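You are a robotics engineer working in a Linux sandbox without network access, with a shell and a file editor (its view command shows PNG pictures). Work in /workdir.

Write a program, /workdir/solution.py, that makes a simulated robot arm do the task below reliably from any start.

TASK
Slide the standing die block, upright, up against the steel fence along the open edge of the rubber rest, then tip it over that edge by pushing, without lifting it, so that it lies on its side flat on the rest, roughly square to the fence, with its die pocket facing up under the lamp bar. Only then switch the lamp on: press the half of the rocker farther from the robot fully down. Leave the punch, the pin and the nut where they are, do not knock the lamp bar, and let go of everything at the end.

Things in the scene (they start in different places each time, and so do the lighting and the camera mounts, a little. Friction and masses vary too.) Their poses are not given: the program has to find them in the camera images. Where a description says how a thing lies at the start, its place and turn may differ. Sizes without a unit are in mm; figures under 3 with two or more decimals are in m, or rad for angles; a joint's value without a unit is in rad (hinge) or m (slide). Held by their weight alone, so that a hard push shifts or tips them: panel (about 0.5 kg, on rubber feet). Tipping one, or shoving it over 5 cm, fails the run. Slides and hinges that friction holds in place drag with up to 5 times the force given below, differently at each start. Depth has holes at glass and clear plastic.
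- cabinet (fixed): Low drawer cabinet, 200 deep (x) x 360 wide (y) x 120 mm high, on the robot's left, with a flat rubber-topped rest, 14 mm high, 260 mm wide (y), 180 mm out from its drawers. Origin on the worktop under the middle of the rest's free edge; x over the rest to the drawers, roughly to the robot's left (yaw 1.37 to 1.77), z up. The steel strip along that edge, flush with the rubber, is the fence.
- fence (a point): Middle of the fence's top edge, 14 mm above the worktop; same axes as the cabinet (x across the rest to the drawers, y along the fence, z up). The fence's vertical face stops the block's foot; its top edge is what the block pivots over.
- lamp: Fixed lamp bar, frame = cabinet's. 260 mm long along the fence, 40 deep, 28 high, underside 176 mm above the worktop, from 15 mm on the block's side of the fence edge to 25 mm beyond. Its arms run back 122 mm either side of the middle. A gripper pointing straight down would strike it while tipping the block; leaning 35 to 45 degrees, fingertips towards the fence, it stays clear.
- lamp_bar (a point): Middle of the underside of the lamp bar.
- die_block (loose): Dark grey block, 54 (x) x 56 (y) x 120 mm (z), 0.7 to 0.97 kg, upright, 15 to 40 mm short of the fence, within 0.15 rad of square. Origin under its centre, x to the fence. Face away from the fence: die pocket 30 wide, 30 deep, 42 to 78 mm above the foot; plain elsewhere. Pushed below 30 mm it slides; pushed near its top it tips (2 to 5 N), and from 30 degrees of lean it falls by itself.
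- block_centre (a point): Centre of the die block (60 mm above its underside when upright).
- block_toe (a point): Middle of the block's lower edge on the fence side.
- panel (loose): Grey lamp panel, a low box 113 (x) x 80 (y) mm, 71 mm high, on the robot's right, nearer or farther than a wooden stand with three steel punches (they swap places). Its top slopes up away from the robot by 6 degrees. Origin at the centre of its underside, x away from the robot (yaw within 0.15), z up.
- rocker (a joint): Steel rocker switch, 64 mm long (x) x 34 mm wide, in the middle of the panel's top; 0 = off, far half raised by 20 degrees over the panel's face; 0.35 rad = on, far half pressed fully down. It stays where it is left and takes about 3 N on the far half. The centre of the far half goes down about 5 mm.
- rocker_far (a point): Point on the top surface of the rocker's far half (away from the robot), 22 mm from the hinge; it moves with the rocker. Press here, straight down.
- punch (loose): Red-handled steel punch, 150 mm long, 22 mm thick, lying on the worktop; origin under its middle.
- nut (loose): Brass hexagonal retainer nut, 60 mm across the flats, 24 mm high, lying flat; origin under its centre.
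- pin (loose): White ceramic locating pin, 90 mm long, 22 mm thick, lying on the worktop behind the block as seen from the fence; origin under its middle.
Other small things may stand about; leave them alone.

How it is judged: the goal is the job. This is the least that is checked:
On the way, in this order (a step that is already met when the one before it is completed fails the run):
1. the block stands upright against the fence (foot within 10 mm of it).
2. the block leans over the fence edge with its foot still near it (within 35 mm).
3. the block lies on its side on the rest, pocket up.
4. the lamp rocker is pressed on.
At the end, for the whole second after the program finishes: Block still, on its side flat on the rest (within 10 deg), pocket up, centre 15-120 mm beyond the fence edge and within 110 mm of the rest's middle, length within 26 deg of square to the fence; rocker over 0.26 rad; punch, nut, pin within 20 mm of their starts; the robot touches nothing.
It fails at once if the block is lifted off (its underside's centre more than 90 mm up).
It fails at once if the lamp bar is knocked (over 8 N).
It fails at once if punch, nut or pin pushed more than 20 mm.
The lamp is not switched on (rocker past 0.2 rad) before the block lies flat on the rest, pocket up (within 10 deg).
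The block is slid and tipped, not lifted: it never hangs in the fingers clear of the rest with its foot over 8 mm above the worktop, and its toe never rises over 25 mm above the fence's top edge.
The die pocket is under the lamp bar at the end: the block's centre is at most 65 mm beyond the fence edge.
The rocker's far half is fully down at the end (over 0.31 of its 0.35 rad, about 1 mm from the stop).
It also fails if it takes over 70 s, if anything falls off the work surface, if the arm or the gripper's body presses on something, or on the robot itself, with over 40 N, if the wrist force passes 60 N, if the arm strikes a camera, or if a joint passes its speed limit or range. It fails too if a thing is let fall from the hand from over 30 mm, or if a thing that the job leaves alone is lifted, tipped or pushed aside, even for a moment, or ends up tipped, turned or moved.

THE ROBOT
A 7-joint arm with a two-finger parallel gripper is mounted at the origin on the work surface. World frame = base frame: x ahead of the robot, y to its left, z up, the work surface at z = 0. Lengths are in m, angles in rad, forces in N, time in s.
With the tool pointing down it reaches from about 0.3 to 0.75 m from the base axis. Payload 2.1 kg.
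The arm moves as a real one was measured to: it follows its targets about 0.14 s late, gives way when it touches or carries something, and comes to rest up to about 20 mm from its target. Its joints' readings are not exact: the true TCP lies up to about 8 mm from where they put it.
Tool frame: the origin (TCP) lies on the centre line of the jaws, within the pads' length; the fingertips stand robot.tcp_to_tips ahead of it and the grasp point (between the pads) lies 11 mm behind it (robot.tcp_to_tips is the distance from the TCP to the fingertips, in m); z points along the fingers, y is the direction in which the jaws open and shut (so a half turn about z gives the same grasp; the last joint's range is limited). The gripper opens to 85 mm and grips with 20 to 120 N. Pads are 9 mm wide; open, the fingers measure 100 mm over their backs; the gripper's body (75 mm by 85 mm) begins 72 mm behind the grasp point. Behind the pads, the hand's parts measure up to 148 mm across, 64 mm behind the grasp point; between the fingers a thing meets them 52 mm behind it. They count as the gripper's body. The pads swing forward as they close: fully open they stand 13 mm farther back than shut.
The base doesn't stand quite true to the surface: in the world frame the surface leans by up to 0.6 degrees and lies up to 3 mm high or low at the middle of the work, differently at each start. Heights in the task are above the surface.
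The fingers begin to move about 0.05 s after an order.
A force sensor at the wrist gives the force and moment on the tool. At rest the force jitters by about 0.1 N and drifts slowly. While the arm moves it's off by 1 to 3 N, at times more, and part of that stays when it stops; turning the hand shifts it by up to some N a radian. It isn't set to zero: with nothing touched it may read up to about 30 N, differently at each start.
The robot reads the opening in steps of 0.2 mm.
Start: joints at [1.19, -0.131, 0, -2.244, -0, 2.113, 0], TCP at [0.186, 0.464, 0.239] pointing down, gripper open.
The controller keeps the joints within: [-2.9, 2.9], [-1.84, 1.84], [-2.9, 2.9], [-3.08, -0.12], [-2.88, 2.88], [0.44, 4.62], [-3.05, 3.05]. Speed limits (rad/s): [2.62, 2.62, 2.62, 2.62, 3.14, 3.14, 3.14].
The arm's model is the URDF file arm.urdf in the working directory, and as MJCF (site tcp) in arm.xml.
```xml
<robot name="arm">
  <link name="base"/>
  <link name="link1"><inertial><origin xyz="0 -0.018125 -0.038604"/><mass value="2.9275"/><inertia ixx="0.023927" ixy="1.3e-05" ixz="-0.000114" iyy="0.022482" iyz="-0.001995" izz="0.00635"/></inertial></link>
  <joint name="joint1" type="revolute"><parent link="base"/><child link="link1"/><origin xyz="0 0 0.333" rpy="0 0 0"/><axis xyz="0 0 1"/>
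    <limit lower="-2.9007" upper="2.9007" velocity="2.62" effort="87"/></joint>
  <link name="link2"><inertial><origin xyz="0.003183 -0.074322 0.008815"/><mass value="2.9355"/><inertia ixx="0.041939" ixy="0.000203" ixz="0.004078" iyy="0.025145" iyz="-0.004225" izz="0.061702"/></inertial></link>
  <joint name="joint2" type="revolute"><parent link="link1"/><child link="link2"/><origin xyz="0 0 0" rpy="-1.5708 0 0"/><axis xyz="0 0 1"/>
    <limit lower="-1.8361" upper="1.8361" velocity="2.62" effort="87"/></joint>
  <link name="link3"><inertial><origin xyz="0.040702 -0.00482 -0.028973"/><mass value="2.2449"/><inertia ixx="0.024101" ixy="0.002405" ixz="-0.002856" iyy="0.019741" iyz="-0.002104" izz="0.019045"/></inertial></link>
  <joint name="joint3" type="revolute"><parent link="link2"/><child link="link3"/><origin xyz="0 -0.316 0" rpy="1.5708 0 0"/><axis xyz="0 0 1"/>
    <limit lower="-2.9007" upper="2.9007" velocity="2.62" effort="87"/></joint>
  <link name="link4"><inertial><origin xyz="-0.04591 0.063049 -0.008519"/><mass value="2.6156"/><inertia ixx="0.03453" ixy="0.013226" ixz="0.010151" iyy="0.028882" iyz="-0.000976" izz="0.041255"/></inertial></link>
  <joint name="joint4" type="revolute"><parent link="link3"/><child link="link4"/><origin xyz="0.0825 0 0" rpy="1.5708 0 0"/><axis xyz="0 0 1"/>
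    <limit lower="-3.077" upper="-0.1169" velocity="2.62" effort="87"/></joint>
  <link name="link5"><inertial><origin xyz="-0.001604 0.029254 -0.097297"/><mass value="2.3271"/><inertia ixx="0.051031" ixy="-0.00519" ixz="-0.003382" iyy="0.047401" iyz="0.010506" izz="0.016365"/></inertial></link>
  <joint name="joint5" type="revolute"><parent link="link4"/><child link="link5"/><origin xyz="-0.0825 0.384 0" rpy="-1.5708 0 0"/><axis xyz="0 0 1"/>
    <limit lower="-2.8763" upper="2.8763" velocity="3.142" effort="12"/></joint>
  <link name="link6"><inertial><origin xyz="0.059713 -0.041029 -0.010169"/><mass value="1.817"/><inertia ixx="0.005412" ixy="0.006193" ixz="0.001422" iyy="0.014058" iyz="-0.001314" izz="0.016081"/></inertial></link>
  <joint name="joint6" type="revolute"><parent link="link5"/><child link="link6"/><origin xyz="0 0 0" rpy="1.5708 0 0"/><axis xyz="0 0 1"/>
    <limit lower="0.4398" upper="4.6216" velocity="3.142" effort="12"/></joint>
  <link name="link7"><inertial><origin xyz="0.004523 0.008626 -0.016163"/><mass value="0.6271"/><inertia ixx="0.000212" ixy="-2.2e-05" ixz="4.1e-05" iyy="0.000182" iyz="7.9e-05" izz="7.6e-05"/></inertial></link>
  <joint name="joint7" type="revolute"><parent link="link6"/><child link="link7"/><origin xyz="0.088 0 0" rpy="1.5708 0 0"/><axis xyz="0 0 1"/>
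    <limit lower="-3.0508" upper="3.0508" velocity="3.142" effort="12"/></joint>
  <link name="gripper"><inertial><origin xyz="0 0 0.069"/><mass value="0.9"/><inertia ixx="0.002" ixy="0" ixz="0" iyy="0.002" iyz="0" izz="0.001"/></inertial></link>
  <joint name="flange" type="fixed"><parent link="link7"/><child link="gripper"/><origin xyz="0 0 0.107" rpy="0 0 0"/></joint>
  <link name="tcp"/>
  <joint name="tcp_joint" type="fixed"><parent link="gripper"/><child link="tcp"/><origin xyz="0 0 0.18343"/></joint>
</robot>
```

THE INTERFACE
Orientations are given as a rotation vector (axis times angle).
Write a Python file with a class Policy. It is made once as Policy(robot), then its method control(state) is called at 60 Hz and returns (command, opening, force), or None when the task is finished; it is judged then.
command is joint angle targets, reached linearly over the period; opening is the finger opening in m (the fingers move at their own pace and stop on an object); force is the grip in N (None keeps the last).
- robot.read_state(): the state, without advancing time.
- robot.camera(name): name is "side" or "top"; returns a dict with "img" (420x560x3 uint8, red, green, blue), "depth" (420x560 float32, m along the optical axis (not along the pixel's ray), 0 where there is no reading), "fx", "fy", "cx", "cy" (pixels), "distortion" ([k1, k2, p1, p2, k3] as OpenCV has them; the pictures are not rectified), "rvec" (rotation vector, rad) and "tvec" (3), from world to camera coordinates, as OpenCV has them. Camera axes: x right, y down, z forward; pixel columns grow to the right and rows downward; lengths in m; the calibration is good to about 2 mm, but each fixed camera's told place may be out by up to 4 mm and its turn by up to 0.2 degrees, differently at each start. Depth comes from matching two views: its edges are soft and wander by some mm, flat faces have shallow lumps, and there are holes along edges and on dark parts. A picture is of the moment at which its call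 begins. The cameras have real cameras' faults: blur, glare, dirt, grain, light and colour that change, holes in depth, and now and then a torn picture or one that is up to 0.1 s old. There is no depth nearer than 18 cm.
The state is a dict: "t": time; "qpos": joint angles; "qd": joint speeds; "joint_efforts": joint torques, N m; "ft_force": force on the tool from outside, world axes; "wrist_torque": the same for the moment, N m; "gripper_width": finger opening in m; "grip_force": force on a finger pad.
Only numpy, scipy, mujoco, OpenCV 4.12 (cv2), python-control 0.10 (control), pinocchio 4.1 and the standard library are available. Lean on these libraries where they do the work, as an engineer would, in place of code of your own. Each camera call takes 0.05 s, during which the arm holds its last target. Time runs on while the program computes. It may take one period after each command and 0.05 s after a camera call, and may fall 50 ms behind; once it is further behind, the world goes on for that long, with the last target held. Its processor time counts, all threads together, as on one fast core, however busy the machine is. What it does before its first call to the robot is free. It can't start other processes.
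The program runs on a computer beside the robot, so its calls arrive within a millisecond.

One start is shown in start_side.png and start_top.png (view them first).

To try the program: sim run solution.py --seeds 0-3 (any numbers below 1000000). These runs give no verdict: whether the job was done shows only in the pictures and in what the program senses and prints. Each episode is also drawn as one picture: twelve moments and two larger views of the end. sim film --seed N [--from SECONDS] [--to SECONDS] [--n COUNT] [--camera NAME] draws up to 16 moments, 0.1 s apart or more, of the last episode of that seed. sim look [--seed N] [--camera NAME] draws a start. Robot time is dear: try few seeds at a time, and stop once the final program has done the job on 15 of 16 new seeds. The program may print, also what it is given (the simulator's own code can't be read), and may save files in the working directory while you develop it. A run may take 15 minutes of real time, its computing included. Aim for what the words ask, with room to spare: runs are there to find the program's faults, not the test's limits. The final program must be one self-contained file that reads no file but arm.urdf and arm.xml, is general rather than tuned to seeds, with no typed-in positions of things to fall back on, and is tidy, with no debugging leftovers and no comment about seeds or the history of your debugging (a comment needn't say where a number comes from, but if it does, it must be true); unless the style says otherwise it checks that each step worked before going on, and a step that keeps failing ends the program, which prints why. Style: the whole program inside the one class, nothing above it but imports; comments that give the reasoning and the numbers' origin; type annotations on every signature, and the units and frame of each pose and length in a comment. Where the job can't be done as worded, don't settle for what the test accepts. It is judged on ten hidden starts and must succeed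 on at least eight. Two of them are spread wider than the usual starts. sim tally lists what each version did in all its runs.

View /workdir/start_side.png

View /workdir/start_top.png

```bash
cd /workdir; ls -la; cat arm.xml; sim --help; nproc; python -V
```

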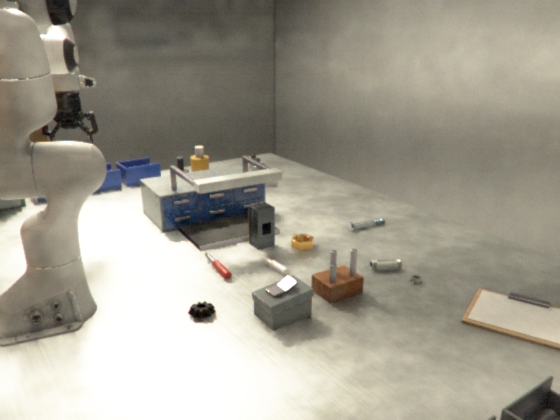

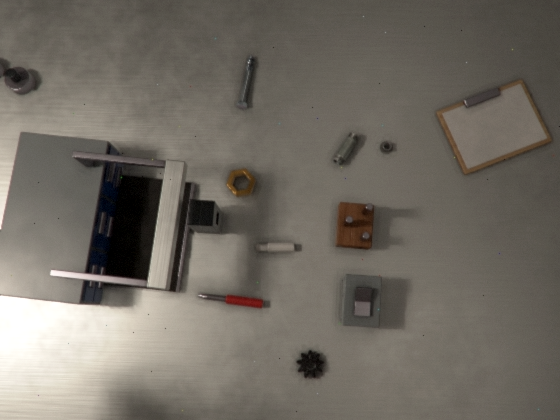

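```text
total 572
drwxr-xr-x  3 agent agent   4096 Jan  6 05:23 .
drwxr-xr-x 23 root  root    4096 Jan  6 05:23 ..
-rw-r--r--  1 agent agent   3549 Jan  1  1970 arm.urdf
-rw-r--r--  1 agent agent   2515 Jan  1  1970 arm.xml
drwxr-xr-x  2 agent agent   4096 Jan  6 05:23 pics
-rw-r--r--  1 agent agent 277237 Jan  1  1970 start_side.png
-rw-r--r--  1 agent agent 283565 Jan  1  1970 start_top.png
<mujoco model="arm">
  <compiler angle="radian" eulerseq="XYZ"/>
  <worldbody>
    <body name="link1" pos="0 0 0.333" euler="0 0 0">
      <joint name="joint1" axis="0 0 1" range="-2.9007 2.9007" armature="0.258"/>
      <inertial pos="0 -0.018125 -0.038604" mass="2.9275" fullinertia="0.023927 0.022482 0.00635 1.3e-05 -0.000114 -0.001995"/>
      <body name="link2" pos="0 0 0" euler="-1.5708 0 0">
        <joint name="joint2" axis="0 0 1" range="-1.8361 1.8361" armature="0.307"/>
        <inertial pos="0.003183 -0.074322 0.008815" mass="2.9355" fullinertia="0.041939 0.025145 0.061702 0.000203 0.004078 -0.004225"/>
        <body name="link3" pos="0 -0.316 0" euler="1.5708 0 0">
          <joint name="joint3" axis="0 0 1" range="-2.9007 2.9007" armature="0.185"/>
          <inertial pos="0.040702 -0.00482 -0.028973" mass="2.2449" fullinertia="0.024101 0.019741 0.019045 0.002405 -0.002856 -0.002104"/>
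          <body name="link4" pos="0.0825 0 0" euler="1.5708 0 0">
            <joint name="joint4" axis="0 0 1" range="-3.077 -0.1169" armature="0.19"/>
            <inertial pos="-0.04591 0.063049 -0.008519" mass="2.6156" fullinertia="0.03453 0.028882 0.041255 0.013226 0.010151 -0.000976"/>
            <body name="link5" pos="-0.0825 0.384 0" euler="-1.5708 0 0">
              <joint name="joint5" axis="0 0 1" range="-2.8763 2.8763" armature="0.03"/>
              <inertial pos="-0.001604 0.029254 -0.097297" mass="2.3271" fullinertia="0.051031 0.047401 0.016365 -0.00519 -0.003382 0.010506"/>
              <body name="link6" pos="0 0 0" euler="1.5708 0 0">
                <joint name="joint6" axis="0 0 1" range="0.4398 4.6216" armature="0.056"/>
                <inertial pos="0.059713 -0.041029 -0.010169" mass="1.817" fullinertia="0.005412 0.014058 0.016081 0.006193 0.001422 -0.001314"/>
                <body name="link7" pos="0.088 0 0" euler="1.5708 0 0">
                  <joint name="joint7" axis="0 0 1" range="-3.0508 3.0508" armature="0.037"/>
                  <inertial pos="0.004523 0.008626 -0.016163" mass="0.6271" fullinertia="0.000212 0.000182 7.6e-05 -2.2e-05 4.1e-05 7.9e-05"/>
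                  <body name="gripper" pos="0 0 0.107" euler="0 0 0">
                    <inertial pos="0 0 0.069" mass="0.9" diaginertia="0.002 0.002 0.001"/>
                    <site name="tcp" pos="0 0 0.18343"/>
                  </body>
                </body>
              </body>
            </body>
          </body>
        </body>
      </body>
    </body>
  </worldbody>
</mujoco>usage: sim [-h] {run,look,film,tally} ...

positional arguments:
  {run,look,film,tally}

options:
  -h, --help            show this help message and exit
4
Python 3.13.15
```

```bash
cd /workdir; sim run --help; sim look --help; sim film --help; mkdir -p data; cat > grab.py <<'E'
import numpy as np, pickle, time, os
class Policy:
    def __init__(s, robot):
        s.r=robot
        print([a for a in dir(robot) if not a.startswith('_')], robot.tcp_to_tips)
    def control(s, st):
        d={'st':st}
        for n in ('top','side'):
            d[n]=[s.r.camera(n) for i in range(5)]
        k=len(os.listdir('data'))
        fn='data/g_%d.pkl'%time.time_ns()
        pickle.dump(d,open(fn,'wb')); print(fn)
        print(st); print({k:v for k,v in d['top'][0].items() if k not in('img','depth')}); print({k:v for k,v in d['side'][0].items() if k not in('img','depth')})
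        return None
E
time sim run grab.py --seeds 0-7; ls data pics
```

```text
usage: sim run [-h] [--seeds SEEDS] [--film] program

positional arguments:
  program

options:
  -h, --help     show this help message and exit
  --seeds SEEDS
  --film
usage: sim look [-h] [--seed SEED] [--camera CAMERA]

options:
  -h, --help       show this help message and exit
  --seed SEED
  --camera CAMERA
usage: sim film [-h] [--seed SEED] [--from START] [--to STOP] [--n N]
                [--camera CAMERA]

options:
  -h, --help       show this help message and exit
  --seed SEED
  --from START
  --to STOP
  --n N
  --camera CAMERA
seed 0: ran (1.8 s)
  peaks (forces smoothed over 0.04 s; joint_speed as a share of its limit): {'wrist_N': 0.03, 'joint_speed': 0.0}
  printed:
    ['MotionError', 'camera', 'read_state', 'tcp_to_tips'] 0.008
    data/g_1799213102571230937.pkl
    {'t': 0.0, 'qpos': array([ 1.18999709e+00, -1.31348370e-01,  5.44879061e-06, -2.24463756e+00,
           -1.45734453e-07,  2.11247916e+00,  5.56578357e-06]), 'qd': array([-1.73791446e-03, -5.73876035e-04, -1.22398503e-03, -9.44929927e-05,
            6.98219690e-04,  2.83171019e-03,  2.64317126e-04]), 'joint_efforts': array([ -0.06501162, -26.55461928,  -0.20130389,  23.19491843,
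             0.67628959,   2.41542898,  -0.06617326]), 'ft_force': array([  5.0674233 ,   9.65743422, -16.17096115]), 'wrist_torque': array([ 0.23598841, -0.30123397, -0.10767322]), 'grip_force': 0.0, 'gripper_width': 0.085374}
    {'fx': 533.1666666666667, 'fy': 533.1666666666667, 'cx': 286.26666666666665, 'cy': 221.39999999999998, 'distortion': array([-0.0038,  0.    ,  0.    ,  0.    ,  0.    ]), 'rvec': array([ 2.12223872, -2.13543317,  0.18276279]), 'tvec': array([-0.14497593,  0.55772609,  1.17171922])}
    {'fx': 529.4333333333334, 'fy': 529.4333333333334, 'cx': 294.20000000000005, 'cy': 221.98333333333332, 'distortion': array([-0.0024,  0.    ,  0.    ,  0.    ,  0.    ]), 'rvec': array([ 1.85884363, -0.61404253,  0.43320922]), 'tvec': array([-0.52814281,  0.18800245,  1.1857722 ])}
seed 1: ran (1.8 s)
  peaks (forces smoothed over 0.04 s; joint_speed as a share of its limit): {'wrist_N': 0.03, 'joint_speed': 0.0}
  printed:
    ['MotionError', 'camera', 'read_state', 'tcp_to_tips'] 0.008
    data/g_1799213102675817211.pkl
    {'t': 0.0, 'qpos': array([ 1.19000045e+00, -1.31348285e-01,  6.07522628e-07, -2.24464416e+00,
            8.12323730e-07,  2.11248409e+00, -1.46930286e-06]), 'qd': array([-0.00129787, -0.00069609,  0.00163132,  0.00082902,  0.00079011,
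            0.0013529 ,  0.00082905]), 'joint_efforts': array([ -0.20931422, -26.31480307,  -0.36242307,  23.27094654,
             0.6820818 ,   2.43621305,  -0.06657869]), 'ft_force': array([ 1.41545495, -9.26528808, -4.17148141]), 'wrist_torque': array([-0.10013179,  0.02837756, -0.11209997]), 'grip_force': 0.0, 'gripper_width': 0.085374}
    {'fx': 533.1666666666667, 'fy': 533.1666666666667, 'cx': 286.26666666666665, 'cy': 221.39999999999998, 'distortion': array([-0.0038,  0.    ,  0.    ,  0.    ,  0.    ]), 'rvec': array([ 2.10909832, -2.15254273,  0.18601366]), 'tvec': array([-0.12593916,  0.55681167,  1.194307  ])}
    {'fx': 529.4333333333334, 'fy': 529.4333333333334, 'cx': 294.20000000000005, 'cy': 221.98333333333332, 'distortion': array([-0.0024,  0.    ,  0.    ,  0.    ,  0.    ]), 'rvec': array([ 1.86476031, -0.65464296,  0.40006451]), 'tvec': array([-0.50937071,  0.21146174,  1.18417858])}
seed 2: ran (1.8 s)
  peaks (forces smoothed over 0.04 s; joint_speed as a share of its limit): {'wrist_N': 0.03, 'joint_speed': 0.0}
  printed:
    ['MotionError', 'camera', 'read_state', 'tcp_to_tips'] 0.008
    data/g_1799213102464143983.pkl
    {'t': 0.0, 'qpos': array([ 1.19000527e+00, -1.31344372e-01,  2.92095858e-06, -2.24463689e+00,
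           -2.97389587e-06,  2.11249141e+00,  7.96440484e-07]), 'qd': array([ 0.00097957,  0.0003889 ,  0.0011608 , -0.00139855,  0.00080423,
            0.00067373,  0.00050421]), 'joint_efforts': array([ -0.0296913 , -26.60761963,  -0.16693251,  23.17860211,
             0.6776384 ,   2.41151002,  -0.07208742]), 'ft_force': array([ -0.37961262,  -3.482493  , -13.89306996]), 'wrist_torque': array([ 0.12638064,  0.19058247, -0.05243238]), 'grip_force': 0.0, 'gripper_width': 0.085374}
    {'fx': 533.1666666666667, 'fy': 533.1666666666667, 'cx': 286.26666666666665, 'cy': 221.39999999999998, 'distortion': array([-0.0038,  0.    ,  0.    ,  0.    ,  0.    ]), 'rvec': array([ 2.15223863, -2.12197155,  0.21254292]), 'tvec': array([-0.1576777 ,  0.55469756,  1.19213345])}
    {'fx': 529.4333333333334, 'fy': 529.4333333333334, 'cx': 294.20000000000005, 'cy': 221.98333333333332, 'distortion': array([-0.0024,  0.    ,  0.    ,  0.    ,  0.    ]), 'rvec': array([ 1.87745506, -0.64107056,  0.44066935]), 'tvec': array([-0.53533784,  0.19476566,  1.18349519])}
seed 3: ran (1.8 s)
  peaks (forces smoothed over 0.04 s; joint_speed as a share of its limit): {'wrist_N': 0.02, 'joint_speed': 0.0}
  printed:
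    ['MotionError', 'camera', 'read_state', 'tcp_to_tips'] 0.008
    data/g_1799213102668390511.pkl
    {'t': 0.0, 'qpos': array([ 1.19000201e+00, -1.31344552e-01, -1.96000231e-05, -2.24463678e+00,
            5.32175062e-06,  2.11248674e+00,  1.92468558e-06]), 'qd': array([ 2.52144598e-05,  1.26538796e-03, -1.36061348e-04, -5.27330881e-04,
            8.81023502e-05, -8.79153523e-04, -8.15289718e-05]), 'joint_efforts': array([  0.21735742, -26.58540876,   0.10686629,  23.17917869,
             0.68251533,   2.41616308,  -0.06560895]), 'ft_force': array([4.57617086, 0.02938918, 0.52070004]), 'wrist_torque': array([ 0.00177647, -0.06417168, -0.03526766]), 'grip_force': 0.0, 'gripper_width': 0.085374}
    {'fx': 533.1666666666667, 'fy': 533.1666666666667, 'cx': 286.26666666666665, 'cy': 221.39999999999998, 'distortion': array([-0.0038,  0.    ,  0.    ,  0.    ,  0.    ]), 'rvec': array([ 2.1571969 , -2.10948125,  0.15567482]), 'tvec': array([-0.13188726,  0.53296024,  1.20288561])}
    {'fx': 529.4333333333334, 'fy': 529.4333333333334, 'cx': 294.20000000000005, 'cy': 221.98333333333332, 'distortion': array([-0.0024,  0.    ,  0.    ,  0.    ,  0.    ]), 'rvec': array([ 1.85175593, -0.61935373,  0.45489385]), 'tvec': array([-0.51446665,  0.18574194,  1.16916476])}
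seed 4: ran (1.8 s)
  peaks (forces smoothed over 0.04 s; joint_speed as a share of its limit): {'wrist_N': 0.02, 'joint_speed': 0.0}
  printed:
    ['MotionError', 'camera', 'read_state', 'tcp_to_tips'] 0.008
    data/g_1799213110275102658.pkl
    {'t': 0.0, 'qpos': array([ 1.19000147e+00, -1.31348147e-01,  2.00704632e-06, -2.24463894e+00,
            1.30436503e-06,  2.11248187e+00, -5.47974767e-06]), 'qd': array([-3.77146693e-04, -1.19754007e-03, -8.84047371e-04,  2.35232563e-05,
            3.78035453e-04, -4.78843062e-04,  1.88794316e-04]), 'joint_efforts': array([ -0.1374323 , -26.31874742,  -0.29067028,  23.26768434,
             0.67751669,   2.44228009,  -0.07389361]), 'ft_force': array([-11.4432555 ,  -1.00056409,  -3.43642425]), 'wrist_torque': array([ 0.01731831,  0.35023057, -0.12457211]), 'grip_force': 0.0, 'gripper_width': 0.085374}
    {'fx': 533.1666666666667, 'fy': 533.1666666666667, 'cx': 286.26666666666665, 'cy': 221.39999999999998, 'distortion': array([-0.0038,  0.    ,  0.    ,  0.    ,  0.    ]), 'rvec': array([ 2.13429401, -2.10653999,  0.17536122]), 'tvec': array([-0.13221045,  0.56002246,  1.19798894])}
    {'fx': 529.4333333333334, 'fy': 529.4333333333334, 'cx': 294.20000000000005, 'cy': 221.98333333333332, 'distortion': array([-0.0024,  0.    ,  0.    ,  0.    ,  0.    ]), 'rvec': array([ 1.88945135, -0.60214462,  0.39960776]), 'tvec': array([-0.513163  ,  0.19309664,  1.21773639])}
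seed 5: ran (1.8 s)
  peaks (forces smoothed over 0.04 s; joint_speed as a share of its limit): {'wrist_N': 0.02, 'joint_speed': 0.0}
  printed:
    ['MotionError', 'camera', 'read_state', 'tcp_to_tips'] 0.008
    data/g_1799213110057654861.pkl
    {'t': 0.0, 'qpos': array([ 1.19000212e+00, -1.31347735e-01,  9.28863017e-07, -2.24464218e+00,
            2.01806780e-06,  2.11248246e+00, -6.62551690e-06]), 'qd': array([-0.00087069, -0.00115494,  0.00074102,  0.00029893,  0.0009663 ,
           -0.0023932 , -0.0010671 ]), 'joint_efforts': array([ -0.08861567, -26.6349038 ,  -0.23162714,  23.1640812 ,
             0.67237149,   2.40839284,  -0.06373732]), 'ft_force': array([  2.17576098, -11.34663883,  -2.23097241]), 'wrist_torque': array([-0.67189968, -0.22020934,  0.47804473]), 'grip_force': 0.0, 'gripper_width': 0.085374}
    {'fx': 533.1666666666667, 'fy': 533.1666666666667, 'cx': 286.26666666666665, 'cy': 221.39999999999998, 'distortion': array([-0.0038,  0.    ,  0.    ,  0.    ,  0.    ]), 'rvec': array([ 2.12226892, -2.15216048,  0.19066937]), 'tvec': array([-0.13884294,  0.5488246 ,  1.1835959 ])}
    {'fx': 529.4333333333334, 'fy': 529.4333333333334, 'cx': 294.20000000000005, 'cy': 221.98333333333332, 'distortion': array([-0.0024,  0.    ,  0.    ,  0.    ,  0.    ]), 'rvec': array([ 1.83552651, -0.65154465,  0.41155597]), 'tvec': array([-0.50384028,  0.22792753,  1.18822154])}
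seed 6: ran (1.8 s)
  peaks (forces smoothed over 0.04 s; joint_speed as a share of its limit): {'wrist_N': 0.03, 'joint_speed': 0.0}
  printed:
    ['MotionError', 'camera', 'read_state', 'tcp_to_tips'] 0.008
    data/g_1799213110764891638.pkl
    {'t': 0.0, 'qpos': array([ 1.18999667e+00, -1.31351484e-01,  8.88860087e-07, -2.24464209e+00,
           -4.04852628e-06,  2.11248757e+00, -6.70927118e-07]), 'qd': array([ 1.74046316e-04, -1.02276098e-03, -8.84168941e-04,  2.45271956e-05,
            2.99060091e-04, -4.74125633e-04, -1.89328865e-05]), 'joint_efforts': array([ -0.19555931, -26.38399213,  -0.35555688,  23.24495598,
             0.6716252 ,   2.431839  ,  -0.07030412]), 'ft_force': array([-5.00724525, 12.87770615,  1.42673069]), 'wrist_torque': array([0.33736082, 0.1232046 , 0.07283042]), 'grip_force': 0.0, 'gripper_width': 0.085374}
    {'fx': 533.1666666666667, 'fy': 533.1666666666667, 'cx': 286.26666666666665, 'cy': 221.39999999999998, 'distortion': array([-0.0038,  0.    ,  0.    ,  0.    ,  0.    ]), 'rvec': array([ 2.15240959, -2.13208311,  0.15872276]), 'tvec': array([-0.15341746,  0.56019523,  1.19519707])}
    {'fx': 529.4333333333334, 'fy': 529.4333333333334, 'cx': 294.20000000000005, 'cy': 221.98333333333332, 'distortion': array([-0.0024,  0.    ,  0.    ,  0.    ,  0.    ]), 'rvec': array([ 1.86792338, -0.58956509,  0.43647764]), 'tvec': array([-0.52315717,  0.19806184,  1.193676  ])}
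seed 7: ran (1.8 s)
  peaks (forces smoothed over 0.04 s; joint_speed as a share of its limit): {'wrist_N': 0.03, 'joint_speed': 0.0}
  printed:
    ['MotionError', 'camera', 'read_state', 'tcp_to_tips'] 0.008
    data/g_1799213110826898385.pkl
    {'t': 0.0, 'qpos': array([ 1.18999799e+00, -1.31343408e-01, -1.07726537e-07, -2.24464234e+00,
            1.46286583e-06,  2.11248322e+00, -5.57356729e-07]), 'qd': array([ 4.99199483e-05,  5.21634163e-04,  1.33568655e-03, -1.08080668e-03,
            4.59436407e-04,  6.61983932e-04, -8.41989315e-04]), 'joint_efforts': array([  0.04337397, -26.66960792,  -0.10097878,  23.16687352,
             0.67483909,   2.40049769,  -0.06565082]), 'ft_force': array([ 2.71157854, -9.03931526,  0.99116426]), 'wrist_torque': array([-0.20033684, -0.05503459,  0.01460113]), 'grip_force': 0.0, 'gripper_width': 0.085374}
    {'fx': 533.1666666666667, 'fy': 533.1666666666667, 'cx': 286.26666666666665, 'cy': 221.39999999999998, 'distortion': array([-0.0038,  0.    ,  0.    ,  0.    ,  0.    ]), 'rvec': array([ 2.13784585, -2.08344592,  0.17823637]), 'tvec': array([-0.1366375 ,  0.55155422,  1.17289567])}
    {'fx': 529.4333333333334, 'fy': 529.4333333333334, 'cx': 294.20000000000005, 'cy': 221.98333333333332, 'distortion': array([-0.0024,  0.    ,  0.    ,  0.    ,  0.    ]), 'rvec': array([ 1.85837603, -0.6405443 ,  0.39700229]), 'tvec': array([-0.49521627,  0.19491738,  1.21399484])}
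8 run
data:
g_1799213102464143983.pkl
g_1799213102571230937.pkl
g_1799213102668390511.pkl
g_1799213102675817211.pkl
g_1799213110057654861.pkl
g_1799213110275102658.pkl
g_1799213110764891638.pkl
g_1799213110826898385.pkl

pics:

real	0m16.139s
user	0m0.023s
sys	0m0.008s
```

```bash
cd /workdir/data; mv *571230937.pkl s0.pkl; mv *675817211.pkl s1.pkl; mv *464143983.pkl s2.pkl; mv *668390511.pkl s3.pkl; mv *275102658.pkl s4.pkl; mv *057654861.pkl s5.pkl; mv *764891638.pkl s6.pkl; mv *826898385.pkl s7.pkl; cd ..
cat > viz.py <<'E'
import numpy as np, cv2, pickle
def cloud(c,depth=None):
    d=c['depth'] if depth is None else depth
    K=np.array([[c['fx'],0,c['cx']],[0,c['fy'],c['cy']],[0,0,1]])
    u,v=np.meshgrid(np.arange(560),np.arange(420))
    n=cv2.undistortPoints(np.stack([u,v],-1).reshape(-1,1,2).astype(np.float32),K,c['distortion']).reshape(420,560,2)
    P=np.concatenate([n,np.ones((420,560,1))],-1)*d[...,None]
    R=cv2.Rodrigues(c['rvec'])[0]
    return (P-c['tvec'])@R, d>0
def hm(z,ok,lo=-.01,hi=.22):
    im=cv2.applyColorMap((np.clip((z-lo)/(hi-lo),0,1)*255).astype(np.uint8),cv2.COLORMAP_TURBO); im[~ok]=0; return im
if __name__=='__main__':
  for nm,sl in(('top',np.s_[110:350,30:430]),('side',np.s_[120:360,100:500])):
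   for g in (0,4):
    rows=[]
    for s in range(g,g+4):
        d=pickle.load(open(f'data/s{s}.pkl','rb'))
        c=d[nm][0]; P,ok=cloud(c)
        R=cv2.Rodrigues(c['rvec'])[0]; print(nm,-R.T@c['tvec'])
        rows.append(np.hstack([c['img'][sl][...,::-1],hm(P[...,2],ok)[sl]]))
    cv2.imwrite(f'pics/{nm}{g}.png',cv2.resize(np.vstack(rows),None,fx=1.8,fy=1.8,interpolation=cv2.INTER_CUBIC))
E
python viz.py
```

View /workdir/pics/top0.png

View /workdir/pics/side0.png

```text
top [ 0.34512468 -0.15153454  1.25017142]
top [ 0.33952144 -0.13437991  1.2723743 ]
top [ 0.33625811 -0.12649235  1.27462307]
top [ 0.34018533 -0.13743232  1.27033891]
top [ 0.3386191  -0.1448643   1.27696268]
top [ 0.33995185 -0.13401091  1.26010273]
top [ 0.37648353 -0.1518288   1.26532993]
top [ 0.32271436 -0.15305255  1.25339398]
side [-0.20517941 -1.14837713  0.59955554]
side [-0.20098659 -1.12980887  0.6241713 ]
side [-0.21074266 -1.13271069  0.63066248]
side [-0.23160167 -1.12480143  0.58932559]
side [-0.18699393 -1.1566049   0.64093905]
side [-0.22258778 -1.13779523  0.6111899 ]
side [-0.19986937 -1.14592863  0.62022909]
side [-0.22539059 -1.15478485  0.61048049]
```

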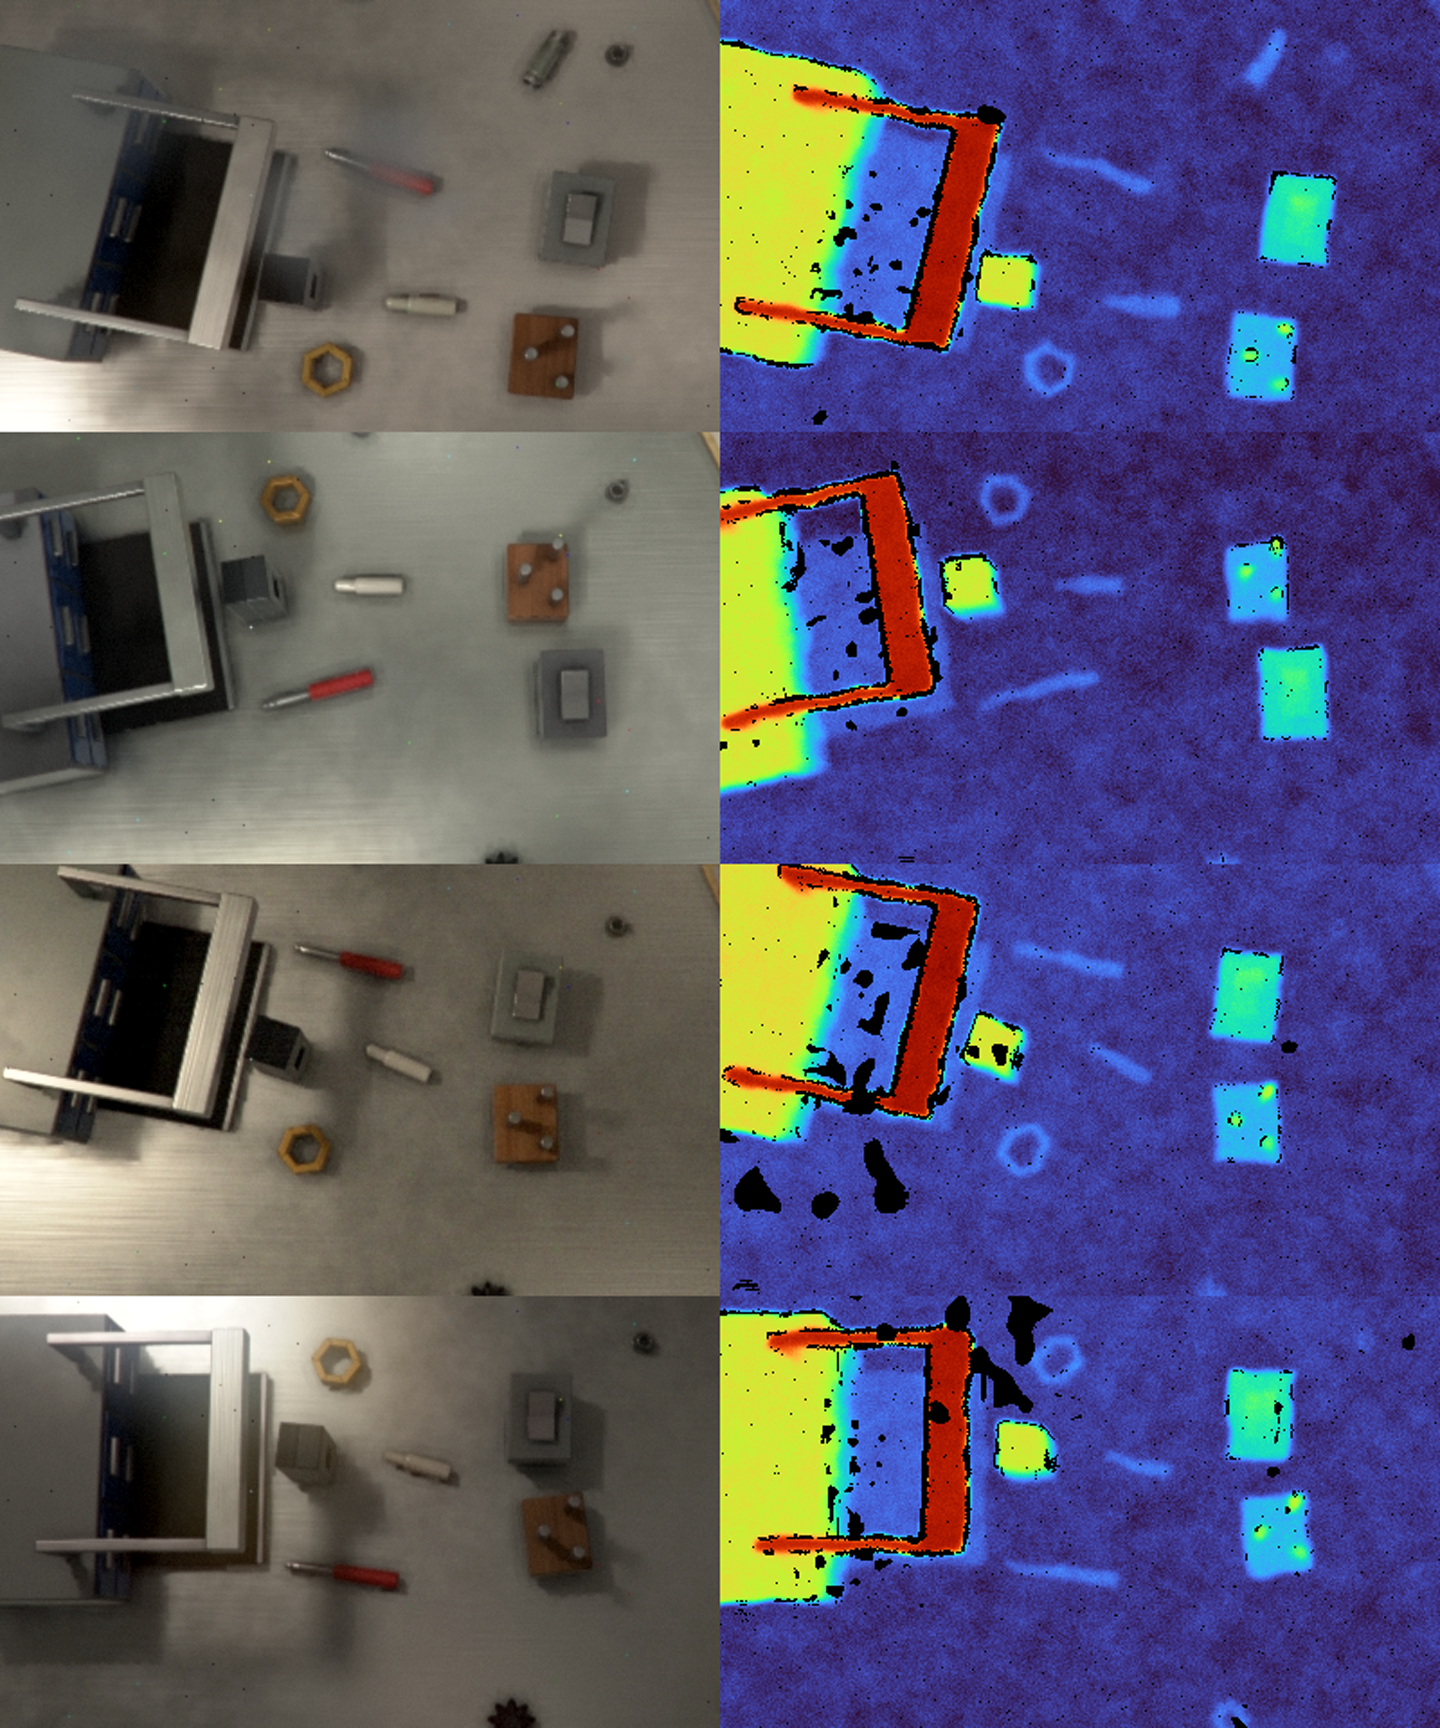

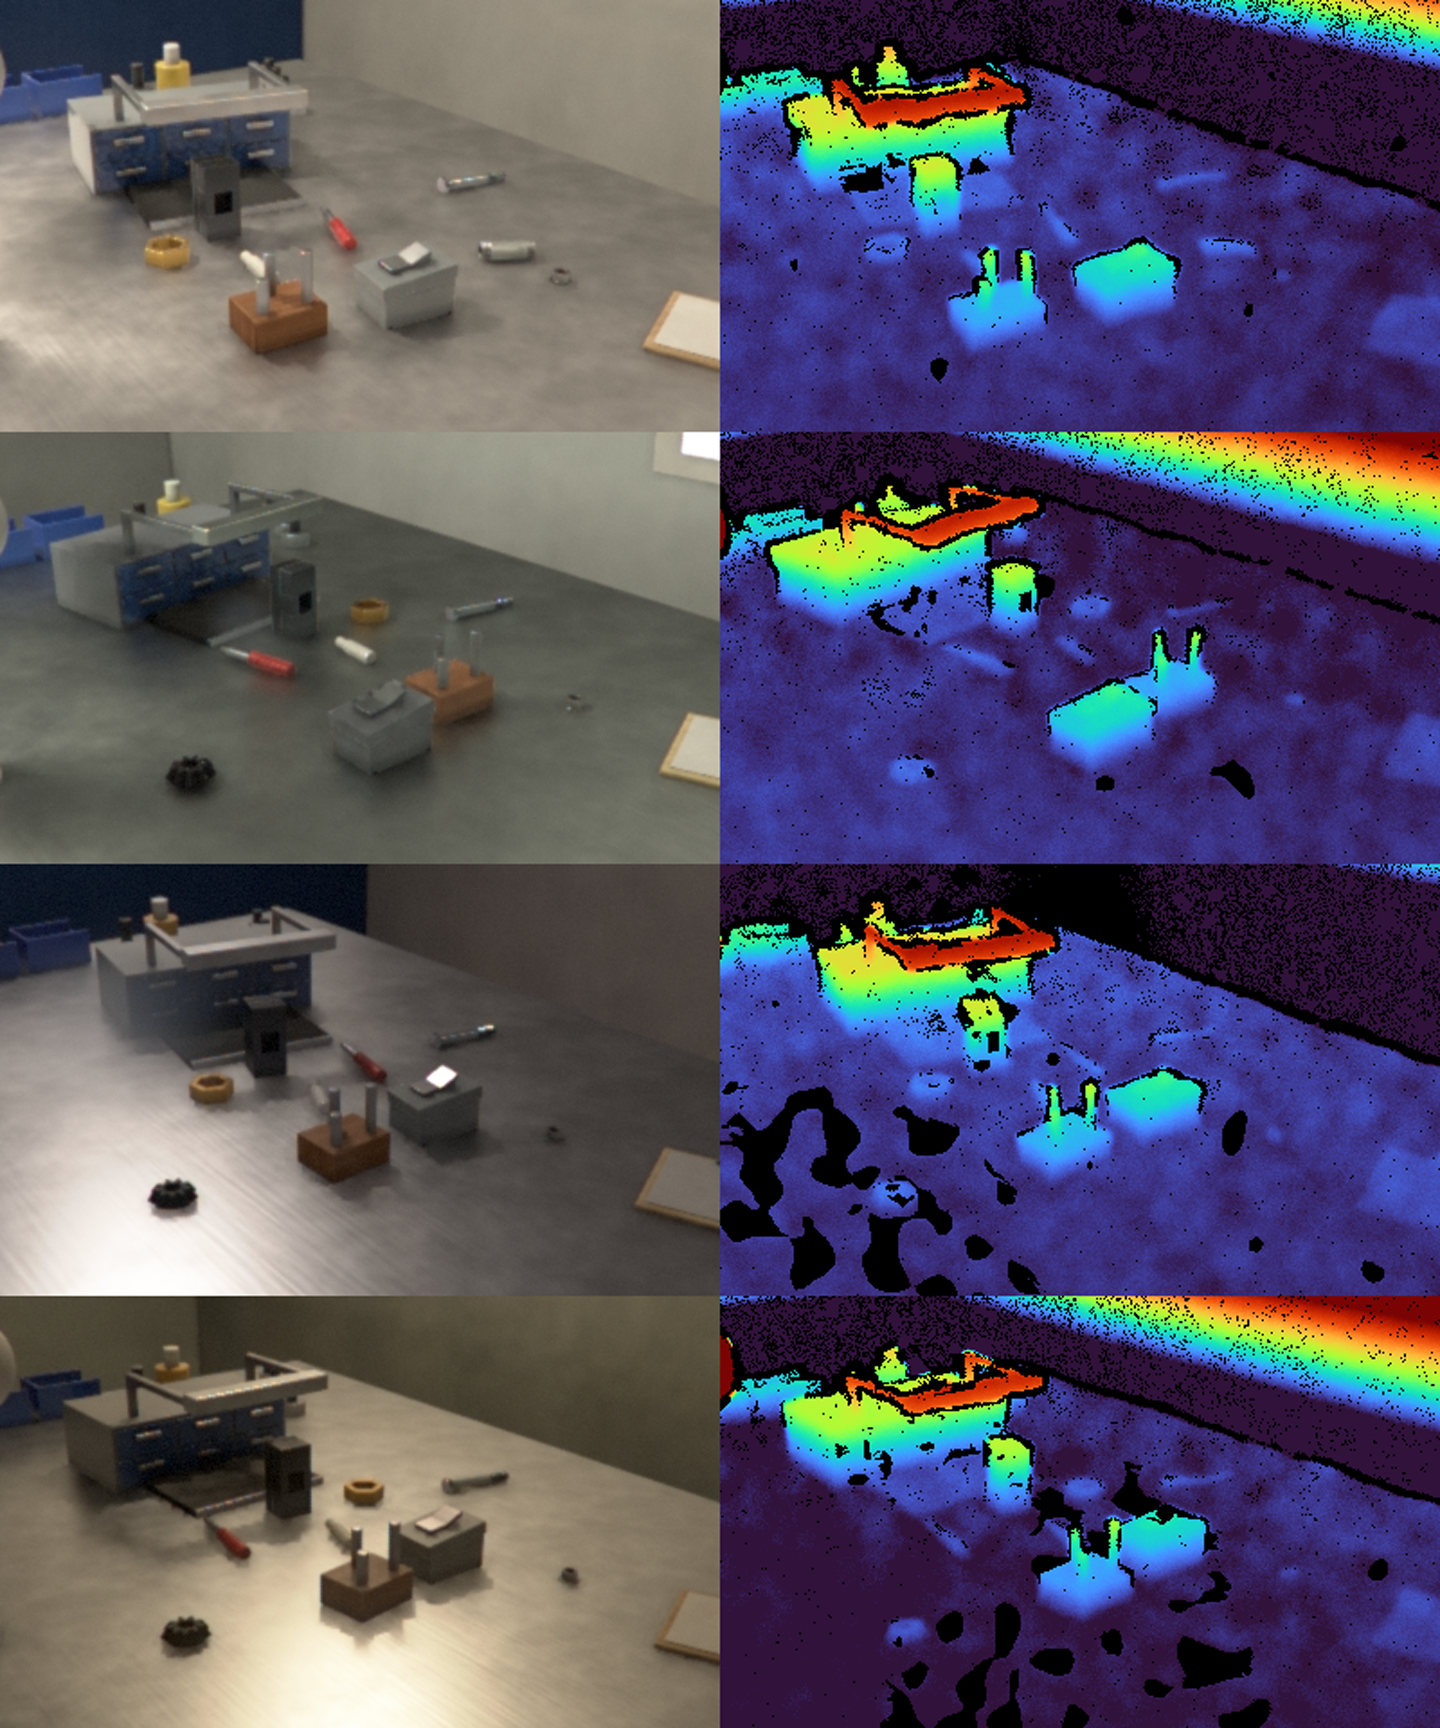

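```bash
cd /workdir; cat > viz2.py <<'E'
from viz import *
import matplotlib; 
E
python -c "import matplotlib; print(matplotlib.__version__)"
cat > viz2.py <<'E'
from viz import *
import warnings; warnings.simplefilter('ignore')
def fused(cs):
    D=np.stack([c['depth'] for c in cs]); n=(D>0).sum(0)
    return np.where(n>=2,D.sum(0)/np.maximum(n,1),0)
def plane(P,ok):
    m=ok&(abs(P[...,2])<.03)&(P[...,0]>.2)&(P[...,0]<.85)&(abs(P[...,1])<.45)
    p=P[m]; A=np.c_[p[:,:2],np.ones(len(p))]; w=np.ones(len(p),bool)
    for t in (.012,.008,.005,.005):
        k=np.linalg.lstsq(A[w],p[w,2],rcond=None)[0]; w=abs(A@k-p[:,2])<t
    return k,np.std((A@k-p[:,2])[w])
if __name__=='__main__':
  ims=[]
  for s in range(8):
    d=pickle.load(open(f'data/s{s}.pkl','rb'))
    im=np.zeros((560,750,3),np.uint8)
    for nm in('side','top'):
        c=d[nm][0]; P,ok=cloud(c,fused(d[nm])); k,sd=plane(P,ok)
        print(s,nm,k.round(4),(k@[.5,0,1]).round(4),sd.round(4), np.median(abs(d[nm][0]['depth']-d[nm][3]['depth'])))
        h=P[...,2]-P[...,0]*k[0]-P[...,1]*k[1]-k[2]
        m=ok&(h>.008); p=P[m]; hh=h[m]; o=np.argsort(hh)
        col=hm(hh[None],np.ones((1,len(hh)),bool))[0]
        if nm=='side': col[:]=255
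        u=((.4-p[:,1])*1000).astype(int); v=((.8-p[:,0])*1000).astype(int)
        for i in o:
            if 0<=u[i]<749 and 0<=v[i]<559: im[v[i]:v[i]+1+(nm=='top'),u[i]:u[i]+1+(nm=='top')]=col[i]
    im[::100]=90; im[:,::100]=90
    ims.append(im)
  cv2.imwrite('pics/o.png',np.vstack([np.hstack(ims[i:i+2]) for i in (0,2,4,6)]))
E
python viz2.py
```

View /workdir/pics/o.png

```text
3.11.2
0 side [-0.0022  0.0082  0.0019] 0.0007 0.0019 0.005043179
0 top [-0.0007  0.0067  0.0019] 0.0016 0.0018 0.002919197
1 side [-0.0102 -0.0014  0.003 ] -0.0021 0.0019 0.0045697987
1 top [-0.0108  0.0024  0.0054] 0.0 0.0018 0.0030431747
2 side [ 0.007   0.0076 -0.0007] 0.0028 0.002 0.005263984
2 top [0.0039 0.0069 0.0017] 0.0036 0.0018 0.002983272
3 side [ 0.0097 -0.0009 -0.0126] -0.0078 0.002 0.0052113533
3 top [ 0.0097  0.0013 -0.003 ] 0.0018 0.0018 0.0030260086
4 side [-0.0086  0.0006  0.0061] 0.0018 0.0019 0.0048595965
4 top [-0.0055 -0.0003 -0.0024] -0.0051 0.0018 0.003024578
5 side [0.0013 0.0105 0.0035] 0.0041 0.0018 0.0050392747
5 top [-0.0011  0.0091 -0.0065] -0.0071 0.0018 0.0031132698
6 side [-0.003   0.002   0.0056] 0.0041 0.0019 0.0046090484
6 top [-0.0075  0.0005  0.0107] 0.0069 0.0018 0.002897501
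7 side [ 0.0051  0.0078 -0.0018] 0.0007 0.0019 0.0055799484
7 top [ 0.0077  0.0081 -0.0044] -0.0006 0.0018 0.0030494928
```

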